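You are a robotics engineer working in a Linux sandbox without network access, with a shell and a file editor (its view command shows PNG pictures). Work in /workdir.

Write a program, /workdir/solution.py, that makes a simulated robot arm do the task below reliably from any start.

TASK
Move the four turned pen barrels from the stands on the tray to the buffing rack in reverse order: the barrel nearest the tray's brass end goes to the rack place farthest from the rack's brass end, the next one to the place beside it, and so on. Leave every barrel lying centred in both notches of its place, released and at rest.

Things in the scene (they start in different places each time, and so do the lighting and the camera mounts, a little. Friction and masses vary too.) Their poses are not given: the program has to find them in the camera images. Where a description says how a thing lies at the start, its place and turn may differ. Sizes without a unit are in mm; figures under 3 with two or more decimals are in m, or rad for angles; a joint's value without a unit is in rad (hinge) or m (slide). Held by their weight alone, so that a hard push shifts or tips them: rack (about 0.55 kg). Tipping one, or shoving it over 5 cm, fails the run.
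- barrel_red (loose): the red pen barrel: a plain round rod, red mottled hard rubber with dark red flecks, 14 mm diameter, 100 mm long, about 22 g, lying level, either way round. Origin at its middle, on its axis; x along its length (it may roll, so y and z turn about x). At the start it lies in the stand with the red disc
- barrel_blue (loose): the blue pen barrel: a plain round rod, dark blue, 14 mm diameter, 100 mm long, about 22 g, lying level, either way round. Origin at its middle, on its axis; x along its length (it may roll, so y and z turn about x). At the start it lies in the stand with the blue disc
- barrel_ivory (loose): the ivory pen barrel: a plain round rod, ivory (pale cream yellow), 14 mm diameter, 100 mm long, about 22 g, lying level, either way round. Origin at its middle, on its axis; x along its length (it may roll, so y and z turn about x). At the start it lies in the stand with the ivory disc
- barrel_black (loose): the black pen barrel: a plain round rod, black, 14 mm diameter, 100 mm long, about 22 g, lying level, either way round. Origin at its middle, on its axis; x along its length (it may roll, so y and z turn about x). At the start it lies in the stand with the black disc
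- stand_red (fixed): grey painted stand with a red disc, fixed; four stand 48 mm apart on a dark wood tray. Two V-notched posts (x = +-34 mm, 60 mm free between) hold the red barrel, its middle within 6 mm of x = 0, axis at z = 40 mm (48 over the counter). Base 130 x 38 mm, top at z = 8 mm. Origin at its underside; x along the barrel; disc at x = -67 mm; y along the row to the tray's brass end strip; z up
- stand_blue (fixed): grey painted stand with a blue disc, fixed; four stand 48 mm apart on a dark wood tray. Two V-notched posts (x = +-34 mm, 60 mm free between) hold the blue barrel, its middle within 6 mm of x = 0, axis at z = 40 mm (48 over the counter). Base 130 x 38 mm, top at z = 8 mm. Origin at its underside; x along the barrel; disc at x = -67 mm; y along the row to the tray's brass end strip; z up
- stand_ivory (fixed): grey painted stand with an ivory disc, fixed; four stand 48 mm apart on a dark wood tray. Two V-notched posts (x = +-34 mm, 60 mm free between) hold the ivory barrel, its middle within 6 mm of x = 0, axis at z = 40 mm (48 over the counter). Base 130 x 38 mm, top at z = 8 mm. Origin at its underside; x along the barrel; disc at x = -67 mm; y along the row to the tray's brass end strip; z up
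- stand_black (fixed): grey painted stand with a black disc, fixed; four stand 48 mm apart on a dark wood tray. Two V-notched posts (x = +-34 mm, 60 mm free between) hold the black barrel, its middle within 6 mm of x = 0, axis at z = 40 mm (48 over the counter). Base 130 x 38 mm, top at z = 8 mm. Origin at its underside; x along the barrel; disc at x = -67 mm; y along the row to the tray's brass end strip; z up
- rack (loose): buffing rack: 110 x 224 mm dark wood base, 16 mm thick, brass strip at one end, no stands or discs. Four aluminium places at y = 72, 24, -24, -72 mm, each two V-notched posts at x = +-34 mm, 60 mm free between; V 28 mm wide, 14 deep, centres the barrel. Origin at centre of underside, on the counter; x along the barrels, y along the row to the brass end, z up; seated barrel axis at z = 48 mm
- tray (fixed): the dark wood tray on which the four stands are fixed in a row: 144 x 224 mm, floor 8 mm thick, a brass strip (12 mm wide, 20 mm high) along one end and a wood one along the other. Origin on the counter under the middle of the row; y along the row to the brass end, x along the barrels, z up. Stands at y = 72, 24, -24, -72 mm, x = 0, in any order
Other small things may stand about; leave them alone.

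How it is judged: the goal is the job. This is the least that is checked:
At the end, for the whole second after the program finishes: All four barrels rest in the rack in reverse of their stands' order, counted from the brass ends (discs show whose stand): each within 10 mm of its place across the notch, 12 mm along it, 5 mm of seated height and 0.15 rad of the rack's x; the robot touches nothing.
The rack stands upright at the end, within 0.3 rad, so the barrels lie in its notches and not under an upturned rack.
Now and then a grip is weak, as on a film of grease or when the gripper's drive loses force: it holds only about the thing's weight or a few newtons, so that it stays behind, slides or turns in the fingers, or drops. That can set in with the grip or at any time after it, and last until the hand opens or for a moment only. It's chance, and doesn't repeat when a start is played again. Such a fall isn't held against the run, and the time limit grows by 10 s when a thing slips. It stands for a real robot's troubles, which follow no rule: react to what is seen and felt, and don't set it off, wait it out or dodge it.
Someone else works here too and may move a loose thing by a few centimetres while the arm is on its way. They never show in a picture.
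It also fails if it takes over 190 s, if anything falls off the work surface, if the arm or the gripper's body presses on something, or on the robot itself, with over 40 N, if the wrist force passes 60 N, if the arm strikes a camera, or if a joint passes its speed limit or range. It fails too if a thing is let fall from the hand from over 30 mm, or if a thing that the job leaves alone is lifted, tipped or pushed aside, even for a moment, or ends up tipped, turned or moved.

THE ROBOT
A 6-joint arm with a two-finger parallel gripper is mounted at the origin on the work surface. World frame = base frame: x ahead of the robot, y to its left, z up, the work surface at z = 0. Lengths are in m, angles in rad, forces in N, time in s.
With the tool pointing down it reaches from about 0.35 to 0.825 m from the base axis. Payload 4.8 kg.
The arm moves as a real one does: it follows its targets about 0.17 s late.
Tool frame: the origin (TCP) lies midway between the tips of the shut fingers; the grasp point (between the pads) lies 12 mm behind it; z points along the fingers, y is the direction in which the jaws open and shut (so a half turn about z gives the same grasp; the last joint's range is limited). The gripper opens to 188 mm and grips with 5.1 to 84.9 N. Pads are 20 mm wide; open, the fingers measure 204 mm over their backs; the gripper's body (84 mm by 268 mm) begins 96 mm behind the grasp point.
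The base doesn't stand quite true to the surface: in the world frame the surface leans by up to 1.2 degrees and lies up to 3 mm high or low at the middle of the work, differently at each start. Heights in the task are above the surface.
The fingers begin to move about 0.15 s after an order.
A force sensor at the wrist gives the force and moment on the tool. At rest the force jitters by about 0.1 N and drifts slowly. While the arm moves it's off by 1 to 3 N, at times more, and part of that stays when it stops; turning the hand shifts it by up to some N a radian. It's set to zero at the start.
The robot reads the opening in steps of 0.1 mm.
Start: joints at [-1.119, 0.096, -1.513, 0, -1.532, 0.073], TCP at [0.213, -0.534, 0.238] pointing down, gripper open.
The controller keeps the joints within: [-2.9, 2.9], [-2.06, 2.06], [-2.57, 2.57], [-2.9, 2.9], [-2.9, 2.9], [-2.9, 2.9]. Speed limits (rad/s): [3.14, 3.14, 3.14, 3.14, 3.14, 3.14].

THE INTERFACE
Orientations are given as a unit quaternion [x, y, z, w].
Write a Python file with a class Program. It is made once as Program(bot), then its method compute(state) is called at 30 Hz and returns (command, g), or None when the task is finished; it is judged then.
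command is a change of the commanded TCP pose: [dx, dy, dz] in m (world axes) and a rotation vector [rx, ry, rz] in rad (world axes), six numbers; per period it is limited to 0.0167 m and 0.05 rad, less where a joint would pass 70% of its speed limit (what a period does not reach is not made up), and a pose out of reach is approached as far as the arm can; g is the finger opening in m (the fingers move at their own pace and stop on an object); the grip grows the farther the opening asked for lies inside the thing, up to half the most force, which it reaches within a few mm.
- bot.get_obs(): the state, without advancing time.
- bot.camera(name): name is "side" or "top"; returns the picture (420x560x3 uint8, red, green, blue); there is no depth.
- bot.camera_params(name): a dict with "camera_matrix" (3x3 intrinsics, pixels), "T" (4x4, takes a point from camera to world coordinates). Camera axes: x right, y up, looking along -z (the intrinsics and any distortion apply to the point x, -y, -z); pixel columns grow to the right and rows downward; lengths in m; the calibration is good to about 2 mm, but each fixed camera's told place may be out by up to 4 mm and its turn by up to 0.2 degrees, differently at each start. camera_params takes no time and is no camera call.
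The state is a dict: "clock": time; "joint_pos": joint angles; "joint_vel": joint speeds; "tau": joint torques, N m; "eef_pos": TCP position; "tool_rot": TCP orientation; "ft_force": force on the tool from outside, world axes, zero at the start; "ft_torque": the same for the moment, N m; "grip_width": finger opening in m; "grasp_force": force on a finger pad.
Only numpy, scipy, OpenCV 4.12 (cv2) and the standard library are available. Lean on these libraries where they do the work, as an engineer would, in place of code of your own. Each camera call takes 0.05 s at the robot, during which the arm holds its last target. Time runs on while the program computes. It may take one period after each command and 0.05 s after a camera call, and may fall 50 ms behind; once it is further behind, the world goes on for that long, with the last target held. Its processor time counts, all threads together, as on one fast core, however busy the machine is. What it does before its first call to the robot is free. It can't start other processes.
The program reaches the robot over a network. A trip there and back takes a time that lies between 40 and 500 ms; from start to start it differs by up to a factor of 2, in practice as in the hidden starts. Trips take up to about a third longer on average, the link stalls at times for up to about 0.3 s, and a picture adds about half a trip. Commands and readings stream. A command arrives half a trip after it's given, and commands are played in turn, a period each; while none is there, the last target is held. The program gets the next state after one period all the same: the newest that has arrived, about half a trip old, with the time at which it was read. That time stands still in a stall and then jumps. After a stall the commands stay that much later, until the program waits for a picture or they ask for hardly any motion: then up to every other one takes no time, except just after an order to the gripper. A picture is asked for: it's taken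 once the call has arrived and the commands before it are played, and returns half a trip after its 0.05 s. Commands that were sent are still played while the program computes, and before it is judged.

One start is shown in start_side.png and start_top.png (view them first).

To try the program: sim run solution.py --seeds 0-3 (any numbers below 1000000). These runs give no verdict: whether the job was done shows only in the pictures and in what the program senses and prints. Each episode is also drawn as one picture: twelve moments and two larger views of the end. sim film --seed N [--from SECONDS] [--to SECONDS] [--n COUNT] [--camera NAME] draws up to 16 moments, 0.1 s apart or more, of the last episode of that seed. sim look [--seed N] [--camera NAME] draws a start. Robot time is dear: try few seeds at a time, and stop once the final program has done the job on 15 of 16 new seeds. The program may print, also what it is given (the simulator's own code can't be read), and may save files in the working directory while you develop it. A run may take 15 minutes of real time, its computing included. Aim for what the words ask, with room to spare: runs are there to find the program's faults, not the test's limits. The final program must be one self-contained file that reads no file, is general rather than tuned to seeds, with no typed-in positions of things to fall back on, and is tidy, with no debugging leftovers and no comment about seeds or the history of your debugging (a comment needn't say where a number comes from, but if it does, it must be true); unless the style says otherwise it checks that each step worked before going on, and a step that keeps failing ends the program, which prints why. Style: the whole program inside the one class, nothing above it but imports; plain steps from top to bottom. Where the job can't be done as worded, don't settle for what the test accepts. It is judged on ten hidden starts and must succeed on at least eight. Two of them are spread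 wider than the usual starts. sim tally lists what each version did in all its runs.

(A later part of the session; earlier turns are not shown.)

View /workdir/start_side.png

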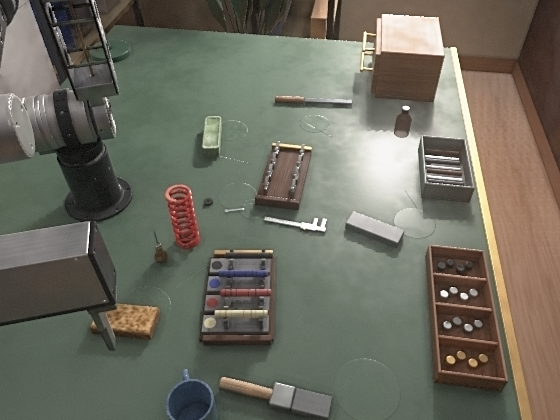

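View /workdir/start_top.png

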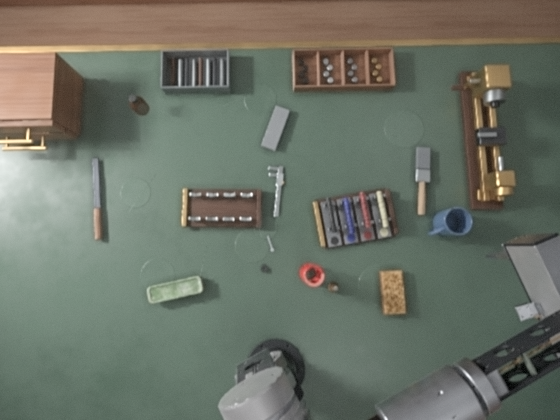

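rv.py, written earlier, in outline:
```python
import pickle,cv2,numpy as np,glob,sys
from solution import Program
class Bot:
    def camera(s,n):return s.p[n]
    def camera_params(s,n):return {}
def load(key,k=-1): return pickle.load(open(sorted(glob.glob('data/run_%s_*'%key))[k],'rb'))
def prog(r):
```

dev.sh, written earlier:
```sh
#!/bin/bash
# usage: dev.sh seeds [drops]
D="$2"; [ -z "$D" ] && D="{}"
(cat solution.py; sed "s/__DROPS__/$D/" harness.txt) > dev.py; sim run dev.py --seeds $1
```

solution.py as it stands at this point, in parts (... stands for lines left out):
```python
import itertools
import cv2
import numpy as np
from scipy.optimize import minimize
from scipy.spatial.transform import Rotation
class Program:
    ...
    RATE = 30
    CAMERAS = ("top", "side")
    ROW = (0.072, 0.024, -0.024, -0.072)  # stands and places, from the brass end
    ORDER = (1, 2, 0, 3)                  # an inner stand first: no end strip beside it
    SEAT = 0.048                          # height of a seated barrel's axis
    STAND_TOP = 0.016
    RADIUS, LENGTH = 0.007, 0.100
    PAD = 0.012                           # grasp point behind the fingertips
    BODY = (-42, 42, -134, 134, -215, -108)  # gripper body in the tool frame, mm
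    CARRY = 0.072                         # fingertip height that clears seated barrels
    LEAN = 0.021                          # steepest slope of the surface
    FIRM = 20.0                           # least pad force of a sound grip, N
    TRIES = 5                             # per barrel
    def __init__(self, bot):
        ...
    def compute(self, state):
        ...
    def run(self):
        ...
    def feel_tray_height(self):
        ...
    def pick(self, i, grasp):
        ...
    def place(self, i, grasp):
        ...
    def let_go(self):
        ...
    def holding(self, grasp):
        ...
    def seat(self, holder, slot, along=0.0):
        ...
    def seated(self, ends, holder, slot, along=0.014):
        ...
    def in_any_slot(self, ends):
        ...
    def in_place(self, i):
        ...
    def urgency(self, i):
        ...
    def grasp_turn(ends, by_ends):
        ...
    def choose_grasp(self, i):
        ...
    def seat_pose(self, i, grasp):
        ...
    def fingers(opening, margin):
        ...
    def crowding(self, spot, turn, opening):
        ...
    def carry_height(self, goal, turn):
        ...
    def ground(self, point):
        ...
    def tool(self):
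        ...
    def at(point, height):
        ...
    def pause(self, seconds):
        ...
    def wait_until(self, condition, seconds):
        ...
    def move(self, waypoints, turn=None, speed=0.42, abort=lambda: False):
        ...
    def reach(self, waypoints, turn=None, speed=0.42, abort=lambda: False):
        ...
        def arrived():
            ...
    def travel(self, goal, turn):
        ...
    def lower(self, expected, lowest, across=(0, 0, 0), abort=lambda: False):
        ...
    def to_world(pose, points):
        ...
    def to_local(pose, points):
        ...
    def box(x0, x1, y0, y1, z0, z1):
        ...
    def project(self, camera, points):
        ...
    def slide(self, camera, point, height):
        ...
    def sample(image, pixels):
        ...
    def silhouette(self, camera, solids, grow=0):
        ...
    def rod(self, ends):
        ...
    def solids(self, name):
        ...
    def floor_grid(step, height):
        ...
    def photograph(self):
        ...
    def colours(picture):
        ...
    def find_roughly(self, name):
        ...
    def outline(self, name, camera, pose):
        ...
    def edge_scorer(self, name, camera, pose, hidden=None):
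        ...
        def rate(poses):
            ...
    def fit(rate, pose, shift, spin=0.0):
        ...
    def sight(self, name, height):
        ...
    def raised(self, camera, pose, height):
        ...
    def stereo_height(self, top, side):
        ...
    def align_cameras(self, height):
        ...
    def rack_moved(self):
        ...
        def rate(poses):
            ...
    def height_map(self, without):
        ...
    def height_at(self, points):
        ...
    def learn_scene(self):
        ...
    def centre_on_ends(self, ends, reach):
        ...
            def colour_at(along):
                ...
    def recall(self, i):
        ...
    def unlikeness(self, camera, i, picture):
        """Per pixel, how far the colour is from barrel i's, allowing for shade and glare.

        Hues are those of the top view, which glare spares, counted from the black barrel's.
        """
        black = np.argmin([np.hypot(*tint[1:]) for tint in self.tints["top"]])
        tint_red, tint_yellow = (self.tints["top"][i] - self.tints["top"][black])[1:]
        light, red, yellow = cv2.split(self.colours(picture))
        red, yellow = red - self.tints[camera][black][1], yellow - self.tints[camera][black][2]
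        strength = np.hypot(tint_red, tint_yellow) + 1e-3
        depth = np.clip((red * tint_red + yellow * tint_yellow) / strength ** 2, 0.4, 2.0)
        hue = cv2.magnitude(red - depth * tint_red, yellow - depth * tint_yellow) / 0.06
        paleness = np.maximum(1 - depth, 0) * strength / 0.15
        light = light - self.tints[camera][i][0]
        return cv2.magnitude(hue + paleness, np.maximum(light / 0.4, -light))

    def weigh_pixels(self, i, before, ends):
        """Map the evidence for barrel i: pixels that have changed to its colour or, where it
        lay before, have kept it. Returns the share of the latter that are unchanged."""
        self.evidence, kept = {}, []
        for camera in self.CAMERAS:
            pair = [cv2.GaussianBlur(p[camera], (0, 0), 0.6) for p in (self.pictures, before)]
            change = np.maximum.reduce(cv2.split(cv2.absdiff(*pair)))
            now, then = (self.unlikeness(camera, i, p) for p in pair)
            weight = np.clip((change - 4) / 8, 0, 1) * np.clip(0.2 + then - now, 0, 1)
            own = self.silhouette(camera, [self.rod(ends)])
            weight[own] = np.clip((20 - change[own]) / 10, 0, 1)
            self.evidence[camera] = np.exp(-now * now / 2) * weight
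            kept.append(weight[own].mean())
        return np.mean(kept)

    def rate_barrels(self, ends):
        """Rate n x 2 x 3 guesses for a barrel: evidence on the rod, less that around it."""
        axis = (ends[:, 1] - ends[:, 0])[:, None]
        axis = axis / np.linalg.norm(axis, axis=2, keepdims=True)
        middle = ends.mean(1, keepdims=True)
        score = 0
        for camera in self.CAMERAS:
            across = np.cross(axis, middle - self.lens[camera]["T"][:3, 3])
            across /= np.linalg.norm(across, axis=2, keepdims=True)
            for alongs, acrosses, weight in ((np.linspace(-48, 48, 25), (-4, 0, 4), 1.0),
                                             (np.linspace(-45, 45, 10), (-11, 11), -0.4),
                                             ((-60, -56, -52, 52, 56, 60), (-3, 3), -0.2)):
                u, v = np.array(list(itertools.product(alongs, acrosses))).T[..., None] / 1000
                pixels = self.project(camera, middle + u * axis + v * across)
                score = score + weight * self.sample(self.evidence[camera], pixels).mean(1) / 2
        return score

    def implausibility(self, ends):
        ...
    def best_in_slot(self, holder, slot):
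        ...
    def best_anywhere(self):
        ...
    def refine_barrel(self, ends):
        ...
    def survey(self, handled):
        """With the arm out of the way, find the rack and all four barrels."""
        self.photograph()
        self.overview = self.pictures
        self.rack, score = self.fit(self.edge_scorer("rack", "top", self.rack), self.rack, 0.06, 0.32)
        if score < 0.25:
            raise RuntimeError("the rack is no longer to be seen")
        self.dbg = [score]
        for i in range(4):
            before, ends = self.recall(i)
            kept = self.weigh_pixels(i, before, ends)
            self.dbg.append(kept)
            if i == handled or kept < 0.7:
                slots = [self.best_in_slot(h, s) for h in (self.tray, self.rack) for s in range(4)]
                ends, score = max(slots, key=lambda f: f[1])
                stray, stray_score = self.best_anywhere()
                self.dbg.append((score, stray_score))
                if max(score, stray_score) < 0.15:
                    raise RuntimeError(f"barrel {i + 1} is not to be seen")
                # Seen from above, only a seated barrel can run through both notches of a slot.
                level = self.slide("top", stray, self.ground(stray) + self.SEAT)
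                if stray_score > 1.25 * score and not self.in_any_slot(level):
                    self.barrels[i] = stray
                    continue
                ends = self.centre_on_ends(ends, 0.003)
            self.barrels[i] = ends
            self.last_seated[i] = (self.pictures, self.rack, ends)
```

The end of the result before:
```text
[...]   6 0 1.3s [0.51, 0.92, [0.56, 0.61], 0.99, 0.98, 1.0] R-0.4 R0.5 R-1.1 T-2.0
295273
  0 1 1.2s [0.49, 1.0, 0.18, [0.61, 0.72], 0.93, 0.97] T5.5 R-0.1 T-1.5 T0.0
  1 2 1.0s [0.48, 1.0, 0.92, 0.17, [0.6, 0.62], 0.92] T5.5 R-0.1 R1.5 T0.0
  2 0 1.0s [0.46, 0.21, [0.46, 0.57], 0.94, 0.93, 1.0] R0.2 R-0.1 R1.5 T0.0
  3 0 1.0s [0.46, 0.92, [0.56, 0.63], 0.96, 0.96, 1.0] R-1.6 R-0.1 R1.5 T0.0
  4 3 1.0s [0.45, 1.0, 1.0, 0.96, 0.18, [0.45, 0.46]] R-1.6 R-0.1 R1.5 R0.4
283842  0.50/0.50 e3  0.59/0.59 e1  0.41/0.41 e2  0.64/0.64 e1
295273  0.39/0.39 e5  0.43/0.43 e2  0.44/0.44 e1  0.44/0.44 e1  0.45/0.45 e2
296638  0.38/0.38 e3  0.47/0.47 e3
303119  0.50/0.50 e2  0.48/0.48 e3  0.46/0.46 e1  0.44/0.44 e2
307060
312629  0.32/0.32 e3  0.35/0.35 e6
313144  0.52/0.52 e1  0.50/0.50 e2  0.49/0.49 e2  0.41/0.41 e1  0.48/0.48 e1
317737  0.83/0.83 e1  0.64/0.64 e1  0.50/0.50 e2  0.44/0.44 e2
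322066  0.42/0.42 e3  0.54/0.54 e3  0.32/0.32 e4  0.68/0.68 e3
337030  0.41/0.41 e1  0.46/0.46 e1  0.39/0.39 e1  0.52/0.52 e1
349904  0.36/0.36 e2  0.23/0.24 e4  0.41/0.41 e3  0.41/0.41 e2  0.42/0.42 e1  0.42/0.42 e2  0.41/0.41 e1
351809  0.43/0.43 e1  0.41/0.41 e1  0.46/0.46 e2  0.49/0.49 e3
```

```bash
cd /workdir; python3 - <<'E'
s=open('solution.py').read()
def R(a,b):
    global s
    assert s.count(a)==1,a
    s=s.replace(a,b)
a=s.index("        self.evidence, kept = {}, []");b=s.index("    def rate_barrels")
s=s[:a]+'''        pairs = {c: [cv2.GaussianBlur(p[c], (0, 0), 0.6) for p in (self.pictures, before)] for c in self.CAMERAS}
        change = {c: np.maximum.reduce(cv2.split(cv2.absdiff(*pairs[c]))) for c in self.CAMERAS}
        own = {c: self.silhouette(c, [self.rod(ends)]) for c in self.CAMERAS}
        same = {c: np.clip((20 - change[c][own[c]]) / 10, 0, 1) for c in self.CAMERAS}
        kept = np.mean([same[c].mean() for c in self.CAMERAS])
        self.evidence = {}
        for c in self.CAMERAS:
            now, then = (self.unlikeness(c, i, picture) for picture in pairs[c])
            weight = np.clip((change[c] - 4) / 8, 0, 1) * np.clip(0.2 + then - now, 0, 1)
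            weight[own[c]] = np.maximum(weight[own[c]], same[c] * np.clip((kept - 0.4) / 0.25, 0, 1))
            self.evidence[c] = np.exp(-now * now / 2) * weight
        return kept

'''+s[b:]
R("yellow - depth * tint_yellow) / 0.06",'yellow - depth * tint_yellow) / 0.07')
R("self.dbg.append((score, stray_score))","self.dbg.append((sorted(f[1] for f in slots)[-2], score, stray_score))")
open('solution.py','w').write(s)
E
(python3 replay.py;python3 replay.py 351809 283842 337030 322066 349904 295273) | grep -E 'STRAY|\[-?0\.[0-9]+, 0\.[0-4]|\[0\.[1-9][0-9]*, 0\.[0-9]+, 0\.[0-9]+\]'| cut -c1-170;  ./dev.sh 5 "{0:0.5}"; ./dev.sh 8;  ./dev.sh 10
```

```text
  0 0 1.1s [0.51, 0.14, [0.0, 0.64, 0.74], 0.97, 0.96, 1.0] R-4.1 T6.0 T3.0 T7.0
  4 3 1.0s [0.47, 1.0, 0.96, 0.94, 0.28, [0.08, 0.37, 0.42]] R-4.1 R-0.3 R-2.1 R-3.1
  3 0 1.0s [0.45, 0.08, [0.0, 0.68, 0.7], 1.0, 1.0, 1.0] R0.1 R-2.4 R2.5 R0.1
  0 0 1.4s [0.49, 0.29, [0.03, 0.69, 0.75], 0.89, 0.93, 1.0] R-0.2 T-0.5 T4.0 T-3.0
  2 2 1.0s [0.47, 0.99, 0.95, 0.34, [0.08, 0.43, 0.44], 0.88] R-0.2 R-0.4 R-1.1 T-3.0
  0 1 1.3s [0.6, 1.0, 0.28, [0.08, 0.08, 0.47], 0.76, 1.0] T1.5 STRAY[[321, 273, 1], [407, 325, 1]] T-1.5 T-3.5
  1 1 1.5s [0.57, 1.0, 0.28, [0.11, 0.3, 0.3], 1.0, 1.0] T1.5 R-0.0 T-1.5 T-3.5
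  2 2 1.3s [0.58, 0.74, 1.0, 0.14, [0.03, 0.16, 0.71], 0.79] T1.5 R-0.0 STRAY[[365, -260, 18], [429, -203, 68]] T-3.5
  3 2 1.3s [0.58, 0.72, 1.0, 0.14, [0.03, 0.21, 0.74], 1.0] T1.5 R-0.0 STRAY[[365, -257, 19], [441, -211, 64]] T-3.5
  4 2 1.3s [0.56, 0.88, 0.99, 0.11, [0.0, 0.6, 0.61], 1.0] T1.5 R-0.0 STRAY[[490, 271, 42], [588, 252, 42]] T-3.5
  5 2 1.3s [0.56, 1.0, 0.69, [0.13, 0.4, 0.4], 0.09, [0.0, 0.48, 0.5], 1.0] T1.5 R-1.0 R-1.0 T-3.5
  0 1 1.1s [0.53, 1.0, 0.45, [0.0, 0.13, 0.54], 0.83, 0.99] T-2.5 STRAY[[609, -25, 6], [510, -5, 7]] T1.0 T-2.5
  1 1 1.4s [0.52, 1.0, 0.45, [0.12, 0.36, 0.43], 1.0, 1.0] T-2.5 R2.1 T1.0 T-2.5
  2 2 1.0s [0.53, 1.0, 1.0, 0.1, [0.0, 0.49, 0.74], 0.8] T-2.5 R2.1 STRAY[[439, -191, 27], [531, -184, 68]] T-2.5
  3 2 1.4s [0.52, 1.0, 0.71, 0.08, [0.0, 0.42, 0.46], 1.0] T-2.5 R2.1 R3.3 T-2.5
  0 1 1.4s [0.53, 1.0, 0.33, [0.0, 0.06, 0.5], 0.91, 1.0] T-5.0 STRAY[[587, 103, 10], [489, 128, 10]] T1.5 T-3.5
  2 0 1.1s [0.42, 0.08, [0.0, 0.77, 0.78], 1.0, 1.0, 1.0] R-2.1 R0.6 R-0.9 T5.0
  0 1 1.5s [0.55, 1.0, 0.38, [0.03, 0.49, 0.5], 0.88, 1.0] T-0.5 R-0.1 T0.0 T2.0
  1 2 1.3s [0.52, 1.0, 0.85, 0.09, [0.0, 0.44, 0.47], 0.93] T-0.5 R-0.1 R-2.0 T2.0
  2 0 1.4s [0.51, 0.11, [0.0, 0.42, 0.43], 1.0, 1.0, 1.0] R-0.9 R-0.1 R-2.0 T2.0
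  2 0 1.4s [0.48, 0.13, [0.0, 0.72, 0.74], 0.97, 0.89, 1.0] R-2.4 R0.1 R0.2 T5.0
  3 3 1.4s [0.48, 0.96, 0.92, 0.79, 0.34, [0.01, 0.29, 0.32]] R-2.4 R0.1 R0.2 R-1.4
  1 2 1.3s [0.52, 1.0, 0.94, 0.31, [0.03, 0.36, 0.37], 0.89] T4.0 R-2.9 R1.9 T-0.5
  2 0 1.1s [0.51, 0.14, [0.0, 0.64, 0.64], 0.98, 0.98, 1.0] R-5.4 R-2.9 R1.9 T-0.5
  0 1 1.6s [0.54, 1.0, 0.21, [0.0, 0.47, 0.5], 0.89, 0.99] T-1.5 R0.5 T-2.5 T-2.0
  2 0 1.5s [0.51, 0.26, [0.0, 0.43, 0.59], 0.91, 0.92, 1.0] R0.1 R0.5 R-1.1 T-2.0
  2 0 0.9s [0.46, 0.21, [0.0, 0.48, 0.6], 0.94, 0.93, 1.0] R0.1 R-0.1 R1.5 T0.0
  4 3 0.9s [0.45, 1.0, 1.0, 0.96, 0.18, [0.0, 0.48, 0.49]] R-1.6 R-0.1 R1.5 R0.4
seed 5: ran (135.23 s, 9.08 s of it while the program computed)
  peaks (forces smoothed over 0.04 s; joint_speed as a share of its limit): {'wrist_N': 11.05, 'joint_speed': 0.26}
  printed:
    key 307060
    13.2 tray [ 0.4764 -0.2219 -0.0043 -0.1243] d [ 0.9 -1.  -1.   0. ] rack [ 0.5752  0.2341  0.0055 -0.2542] [-5.0, -5.0, 1.5, -3.5]
    16.8 FORCED DROP
    17.3 placed 1 h 77 [] trim 0.0 minGF 0.0 w 13.1-18.9
    Barrel 2: it slipped out on the way; looking again.
    22.4 survey cpu 1.37 rack d [-0.1 -0.4  0.  -1.3] [0.53, 1.0, 0.34, [0.0, 0.06, 0.52], 0.91, 1.0]
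          T-5.0 STRAY[[588.0, 102.0, 10.0], [490.0, 128.0, 10.0]] T1.5 T-3.5
    22.4 grasp 1 {'spot': [0.537, 0.108, 0.002], 'opening': 0.128, 'width': 0.1, 'offset': [-0.007, 0.0, 0.008], 'by_ends': 1.0, 'cost': 0.654, 'snug': 0.0, 'hover': 0.029}
    34.6 hover [-0.6  4.5  0.   9.9] 0.62 [-0.6  4.5  0.   9.9] 0.62
    45.2 placed 1 h 77 [[2.9, -1.4, 2.0], [1.8, -1.3, 2.3], [0.6, 1.3, 2.5]] trim 0.0 minGF 42.4 w 98.8-98.9
    52.3 survey cpu 1.31 rack d [-0.3 -0.8  0.  14.8] [0.53, 1.0, 0.34, [0.06, 0.41, 0.43], 1.0, 1.0]
          T-5.0 R2.9 T1.5 T-3.5
    69.9 placed 2 h 78 [[-2.7, -0.5, 2.1]] trim 0.0 minGF 42.4 w 13.1-13.1
    76.0 survey cpu 1.03 rack d [-0.3  0.2  0.  -2.1] [0.51, 1.0, 0.84, 0.08, [0.0, 0.59, 0.63], 0.88]
          T-5.0 R2.9 R-0.1 T-3.5
    95.2 placed 0 h 76 [[-6.1, -1.3, 1.8], [-6.3, -0.7, 3.3]] trim -1.9 minGF 42.4 w 13.1-13.1
    100.6 survey cpu 1.56 rack d [0.3 0.  0.  1.5] [0.49, 0.11, [0.01, 0.66, 0.69], 0.99, 1.0, 1.0]
          R-0.4 R2.9 R-0.1 T-3.5
    126.1 placed 3 h 79 [[-1.9, 1.7, 2.1], [-1.9, 1.4, -0.7], [-2.1, -0.8, 2.2]] trim 1.9 minGF 42.4 w 13.1-13.1
    132.1 survey cpu 1.17 rack d [  1.7   1.9   0.  -16.4] [0.47, 0.87, 0.89, 0.76, 0.06, [0.0, 0.64, 0.68]]
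          R-0.4 R2.9 R-0.1 R-1.5
    Done: all four barrels are seen seated in the rack, in reverse order.
seed 5 drawn, picture: /workdir/pics/film_29_5.png
1 run
seed 8: ran (127.03 s, 7.2 s of it while the program computed)
  peaks (forces smoothed over 0.04 s; joint_speed as a share of its limit): {'wrist_N': 8.86, 'joint_speed': 0.23}; upsets: ['rack was moved 16 mm at 22.9 s']
  printed:
    key 337030
    18.1 tray [ 0.617   0.2009 -0.0009  0.1548] d [-0.7 -2.2  1.4  0. ] rack [ 0.665  -0.1628  0.0014 -0.0722] [-1.0, 1.5, -3.5, 5.0]
    24.2 hover [ 9.4 14.9  0.  -1.4] 0.52 [ 9.6 14.9  0.  -1.7] 0.52
    The rack has been moved; following it.
    37.0 placed 1 h 102 [[-4.7, 1.6, 2.0], [-4.8, 0.6, 2.8]] trim 2.0 minGF 42.4 w 13.1-13.1
    42.0 survey cpu 1.28 rack d [-0.2 -3.6  0.  -4.7] [0.52, 1.0, 0.14, [0.0, 0.57, 0.57], 0.93, 0.93]
          T-1.0 R-0.6 T-3.5 T5.0
    63.1 placed 2 h 102 [[0.3, 0.0, 2.5]] trim 2.0 minGF 42.4 w 13.1-13.1
    68.3 survey cpu 1.27 rack d [-0.   0.1  0.   3.9] [0.5, 1.0, 0.96, 0.15, [0.01, 0.77, 0.77], 0.89]
          T-1.0 R-0.6 R-0.1 T5.0
    83.9 hover [ 0.4  0.5  0.  -0.1] 0.38 [ 0.4  0.5  0.  -0.1] 0.38
    92.6 placed 0 h 112 [[-5.3, 0.3, 2.1]] trim 2.0 minGF 42.4 w 13.1-13.1
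    97.5 survey cpu 1.05 rack d [ 0.2 -0.1  0.   1.8] [0.49, 0.13, [0.0, 0.73, 0.74], 1.0, 1.0, 1.0]
          R0.0 R-0.6 R-0.1 T5.0
    111.2 hover [-0.2 -4.3  0.   1.4] 0.55 [-0.2 -4.3  0.   1.4] 0.55
    118.2 placed 3 h 112 [[-0.5, 0.4, 2.0]] trim 2.0 minGF 1.5 w 13.1-13.9
    123.6 survey cpu 0.96 rack d [ 0.5 -0.1  0.   3.7] [0.47, 1.0, 0.99, 0.98, 0.34, [0.02, 0.31, 0.34]]
          R0.0 R-0.6 R-0.1 R-1.8
    Done: all four barrels are seen seated in the rack, in reverse order.
seed 8 drawn, picture: /workdir/pics/film_30_8.png
1 run
seed 10: ran (123.43 s, 6.72 s of it while the program computed)
  peaks (forces smoothed over 0.04 s; joint_speed as a share of its limit): {'wrist_N': 12.26, 'joint_speed': 0.29}
  printed:
    key 349904
    14.5 tray [ 0.5157  0.1528  0.003  -0.201 ] d [-0.4  5.  -3.2  0. ] rack [ 0.4309 -0.2     0.0034  0.1884] [-1.5, -5.0, -2.5, -2.0]
    20.0 hover [-1.   0.3  0.  -3.6] 0.35 [-1.   0.3  0.  -3.6] 0.35
    36.1 placed 1 h 82 [[-0.7, -1.5, 1.9], [-5.0, -1.3, 2.1], [-3.5, 0.6, 2.1]] trim -3.9 minGF 42.4 w 13.1-13.1
    41.9 survey cpu 1.27 rack d [ -0.1  -1.2   0.  -20.5] [0.54, 1.0, 0.21, [0.0, 0.45, 0.51], 0.89, 0.99]
          T-1.5 R-0.9 T-2.5 T-2.0
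    54.9 hover [-0.9 -2.2  0.   0.7] 0.24 [-0.9 -2.3  0.   0.1] 0.24
    66.3 placed 2 h 82 [[-2.7, -1.6, 2.3], [-3.4, 0.5, 2.5]] trim -5.9 minGF 42.4 w 13.1-13.1
    70.7 survey cpu 1.44 rack d [ 0.  -0.1  0.  -0.2] [0.53, 1.0, 0.96, 0.22, [0.0, 0.52, 0.6], 0.91]
          T-1.5 R-0.9 R-3.3 T-2.0
    91.9 placed 0 h 82 [[-5.9, 0.5, 2.7]] trim -5.9 minGF 42.4 w 13.1-13.1
    96.4 survey cpu 1.38 rack d [0. 0. 0. 0.] [0.51, 0.27, [0.01, 0.44, 0.57], 1.0, 1.0, 1.0]
          R-1.6 R-0.9 R-3.3 T-2.0
    109.2 hover [-0.1 -1.7  0.   4.6] 0.25 [-0.1 -1.7  0.   4.6] 0.25
    115.8 placed 3 h 75 [[-3.9, 0.4, 2.6]] trim -5.9 minGF 42.4 w 13.1-13.1
    120.4 survey cpu 1.00 rack d [0. 0. 0. 0.] [0.49, 1.0, 1.0, 0.98, 0.24, [0.0, 0.7, 0.76]]
          R-1.6 R-0.9 R-3.3 R-1.4
    Done: all four barrels are seen seated in the rack, in reverse order.
seed 10 drawn, picture: /workdir/pics/film_31_10.png
1 run
```

```bash
cd /workdir; python3 - <<'E'
import sys;sys.path.insert(0,'/workdir')
from rv import *
rec,log=load(349904)
last=-1
for l in log:
    if 41<l[1]<71 and l[1]-last>.3: last=l[1];print(l[0],'%.2f'%l[1],(l[2]*1000).round(1),((l[2]-l[6])*1000).round(1),l[3].round(1),round(l[4]*1000))
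E
```

```text
leave 41.02 [ 209.7 -536.6  236.6] [-2.3 -4.1  2.1] [-0.2 -0.2  0.2] 30
leave 41.35 [ 209.5 -536.7  236.6] [-2.4 -4.1  2.1] [-0.2 -0.3  0.1] 30
leave 41.68 [ 209.5 -536.7  236.5] [-2.5 -4.1  2. ] [-0.2 -1.   0.8] 30
pick 43.64 [ 212.  -532.6  234.6] [-0.4 -0.2  0. ] [-0.1 -0.6 -0. ] 30
pick 43.96 [ 211.9 -532.6  234.6] [-65.3 -39.8   0. ] [-0.  -0.5 -0.1] 30
pick 44.27 [ 229.8 -522.   234.5] [-143.7 -107.6   -0. ] [-3.1 -1.6  0.9] 40
pick 44.58 [ 321.4 -462.7  234.7] [-128.8 -146.1    0.2] [ 1.4 -0.8 -0.1] 40
pick 44.90 [ 414.2 -369.8  234.7] [-100.3 -205.5    0.2] [ 1.8 -0.9 -0.6] 40
pick 45.20 [ 475.1 -273.4  234.8] [ -54.4 -204.6    0.3] [-2.5 -2.9  0.3] 40
pick 45.51 [ 518.5 -151.9  234.8] [  -4.6 -207.     0.5] [ 1.2 -1.2  0.7] 40
pick 45.82 [531.6 -24.4 234.9] [  22.2 -149.1   42.5] [-0.3 -0.   0.1] 40
pick 46.12 [518.   93.3 227.1] [  8.8 -32.5  53. ] [ 1.  -2.5  0.3] 40
pick 46.44 [508.8 128.3 182.2] [-0.4  2.5 76.3] [ 0.3  0.2 -0.7] 40
pick 46.76 [509.5 127.9 157.3] [ 0.3  2.1 87.3] [ 0.1 -1.3  2.3] 40
pick 47.07 [508.  127.   82.6] [-1.2  1.2 12.6] [ 0.6 -1.6 -2. ] 40
pick 47.39 [509.3 126.2  70.8] [0.1 0.4 0.8] [-0.3 -0.   0. ] 40
pick 47.71 [509.3 125.8  70.2] [ 0.1 -0.1  3.7] [-0.3 -0.4  0.3] 40
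pick 48.03 [509.2 125.7  69.2] [ 0.  -0.1  6.5] [-0.6 -0.4  0.2] 40
pick 48.35 [509.1 125.7  65.4] [-0.1 -0.1  5.3] [-0.1 -0.2  0.1] 40
pick 48.66 [509.2 125.7  63. ] [-0.  -0.1  6.5] [-0.1 -0.8 -0. ] 40
pick 48.98 [509.2 125.7  59.1] [-0.  -0.1  6.5] [ 0.  -0.3 -0.1] 40
pick 49.30 [509.2 125.7  55.8] [-0.  -0.1  6.5] [-0.2 -0.8  0.3] 40
pick 49.60 [509.2 125.7  52.2] [-0.  -0.1  6.4] [ 0.4 -0.6  0.3] 40
pick 49.91 [509.2 125.7  48.6] [-0.  -0.1  6.5] [ 0.2 -0.3  0.5] 40
pick 50.21 [509.2 125.7  44.9] [-0.  -0.1  6.5] [-0.3 -0.1 -0.1] 40
pick 50.52 [509.2 125.7  41.5] [-0.  -0.1  4. ] [ 0.1 -0.1  0.5] 40
pick 50.95 [509.2 125.7  37.6] [-0.  -0.1  0.1] [-0.1 -0.7  0. ] 40
pick 51.33 [509.2 125.7  37.5] [-0.  -0.1  0. ] [-0.1 -0.7  0.1] 21
pick 51.63 [509.6 125.8  37.5] [0.4 0.  0. ] [ 0.1 -0.1  0.3] 13
place 51.99 [509.6 125.8  37.6] [  0.4   0.  -22.2] [ 0.1 -0.2  0.2] 13
place 52.31 [508.8 125.7  37.8] [ -0.4  -0.1 -44.2] [2.2 1.6 0.9] 13
place 52.63 [508.1 125.3  71.5] [  3.1  15.3 -10.5] [0.8 0.3 0.4] 13
place 52.93 [508.5 125.2  81.4] [21.3 82.1 -0.6] [ 0.   0.3 -0.8] 13
place 53.26 [503.1  87.   84.5] [ 36.8 122.6   2.5] [ 1.  -0.4 -0.3] 13
place 53.58 [481.9  11.   84.7] [ 34.5 117.6   2.7] [ 0.5 -0.1  0.7] 13
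place 53.90 [461.1 -64.1  84.7] [ 32.5 113.3   2.7] [-0.9 -0.7 -0.6] 13
place 54.21 [ 444.6 -126.    84.8] [17.1 55.4  2.8] [ 2.8  1.1 -1. ] 13
place 54.55 [ 426.4 -179.8   84. ] [-1.1  1.6  2. ] [-0.1 -0.6 -0.1] 13
place 54.85 [ 426.4 -182.    82.4] [-1.1 -0.5  0.4] [-0.1 -0.1 -0.3] 13
place 56.81 [ 427.5 -181.4   82. ] [-0.1 -0.   0.1] [ 0.1 -0.4 -0.2] 13
place 57.14 [ 427.5 -181.4   82. ] [-0.1 -0.  11. ] [ 0.  -0.5 -0.2] 13
place 57.48 [ 430.1 -182.3   80.1] [ 2.5 -0.9 22.7] [ 1.2 -0.4  0.6] 13
place 57.79 [ 428.1 -181.6   62.5] [ 0.5 -0.2  5.1] [-0.3 -0.2 -0.2] 13
place 58.09 [ 427.7 -181.5   57.7] [ 0.1 -0.1  0.8] [ 0.2 -0.6  0.1] 13
place 58.43 [ 427.5 -181.5   57.5] [-0.  -0.   4.8] [ 0.1 -0.6  0.1] 13
place 58.74 [ 427.5 -181.4   55.2] [-0.  -0.   6.5] [-0.1 -0.3  0. ] 13
place 59.07 [ 427.5 -181.4   51.2] [-0.1 -0.   5.8] [ 0.  -0.3 -0.1] 13
place 59.37 [ 427.5 -181.4   48.1] [-0.1 -0.   5.1] [-0.2 -0.4 -0.1] 13
place 59.69 [ 427.5 -181.4   44.5] [-0.1 -0.   4. ] [ 0.3 -0.4 -0.1] 13
place 60.00 [ 427.5 -181.4   42.2] [-0.  -0.   3.3] [ 0.2 -0.5 -0. ] 13
place 60.32 [ 427.5 -181.4   40.1] [-0.1 -0.   2.7] [ 0.2 -0.7 -0.1] 13
place 60.63 [ 427.5 -181.4   38.4] [-0.1 -0.   2.4] [-0.1 -0.5 -0.2] 13
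place 60.96 [ 427.7 -181.6   37.1] [ 0.1 -0.2  2.5] [-0.  -0.9  0.9] 13
place 61.29 [ 428.8 -182.4   35.9] [ 0.9  1.  -1.3] [-0.1 -2.8  4.6] 13
place 61.62 [ 428.8 -182.5   35.8] [ 0.9  0.9 -1.4] [-0.4 -2.4  7.3] 13
place 61.93 [ 428.8 -182.5   35.8] [ 0.9  0.9 -1.4] [ 0.  -2.1  7.7] 13
place 62.26 [ 428.8 -182.5   35.8] [ 0.9  0.9 -1.4] [-0.1 -2.1  7.7] 13
place 62.57 [ 428.8 -182.5   35.8] [ 0.8  0.8 -1.2] [-0.1 -2.1  7.8] 13
place 62.87 [ 428.8 -182.5   35.8] [ 0.9  0.9 -1.4] [-0.  -2.1  7.7] 13
place 63.17 [ 427.5 -182.7   36. ] [-0.4  0.7 -1.2] [ 0.2 -1.1  1.4] 13
place 63.50 [ 426.4 -183.9   37.8] [-1.5 -0.5  0.5] [ 0.6 -0.3 -0.3] 13
place 63.88 [ 426.7 -184.3   38.4] [-1.1 -0.9  1.1] [ 0.1  0.  -0.1] 13
place 64.24 [ 426.8 -184.4   38.4] [-1.1 -1.   1.2] [ 0.2 -0.1 -0.1] 13
place 64.54 [ 427.1 -184.4   38.4] [-0.8 -1.1  1.2] [ 0.1 -0.  -0. ] 13
place 64.86 [ 428.6 -184.    38. ] [ 0.7 -0.6  0.8] [ 0.3 -0.2 -0.2] 13
place 65.21 [ 427.6 -182.9   37.1] [-0.3  0.5  0.5] [-0.1 -0.2 -0. ] 13
place 65.52 [ 428.2 -183.    37.5] [0.3 0.3 2.5] [ 0.  -0.1 -0.2] 13
place 65.83 [ 427.9 -183.2   36.8] [0.  0.2 2.5] [ 0.2 -0.5 -0.2] 13
place 66.17 [ 428.8 -182.9   36.3] [0.9 0.5 2.5] [-0.3 -0.1  1. ] 13
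leave 66.49 [ 428.9 -182.5   35.8] [ 1.   0.8 -0.8] [-1.5  0.6  8.7] 13
leave 66.81 [ 428.9 -182.5   35.8] [ 1.   0.8 -0.8] [-1.7  0.6  9.4] 13
leave 67.14 [ 428.1 -182.2   35.4] [ 0.3  1.2 -6.3] [ 0.2 -0.7  0.7] 30
leave 67.47 [ 426.2 -182.8   35.5] [ -1.6   0.6 -30.1] [ 0.4 -0.3  0.1] 30
leave 67.78 [ 427.7 -183.5   54.4] [ -0.2  -0.1 -23.9] [ 0.5 -0.9  1.1] 30
leave 68.09 [ 427.8 -183.5   66.6] [ -0.1  -0.1 -96.2] [-0.  -0.6 -0.4] 30
leave 68.41 [ 429.6 -184.1  108.3] [  1.7  -0.7 -69.3] [ 1.5 -1.3 -0.3] 30
leave 68.72 [ 428.8 -183.9  169.3] [  5.2  21.9 -58.9] [-0.6 -0.4  1.1] 30
leave 69.04 [ 427.6 -184.   193.8] [ 31.7 117.1 -40.7] [-0.7  0.2  0. ] 30
leave 69.36 [ 417.  -239.8  235.6] [ 77.3 164.    1. ] [-1.9  1.2 -0.5] 30
leave 69.67 [ 379.4 -337.8  237.8] [109.2 145.4   3.3] [1.  0.5 0.2] 30
leave 69.99 [ 320.5 -429.6  237.9] [108.2 102.7   3.4] [-0.1 -0.8  1.1] 30
leave 70.30 [ 246.  -506.2  237.9] [34.  26.4  3.4] [ 0.  -1.6  0.5] 30
leave 70.62 [ 212.6 -533.1  236.3] [ 0.6 -0.5  1.8] [-0.5 -0.2 -0.1] 30
```

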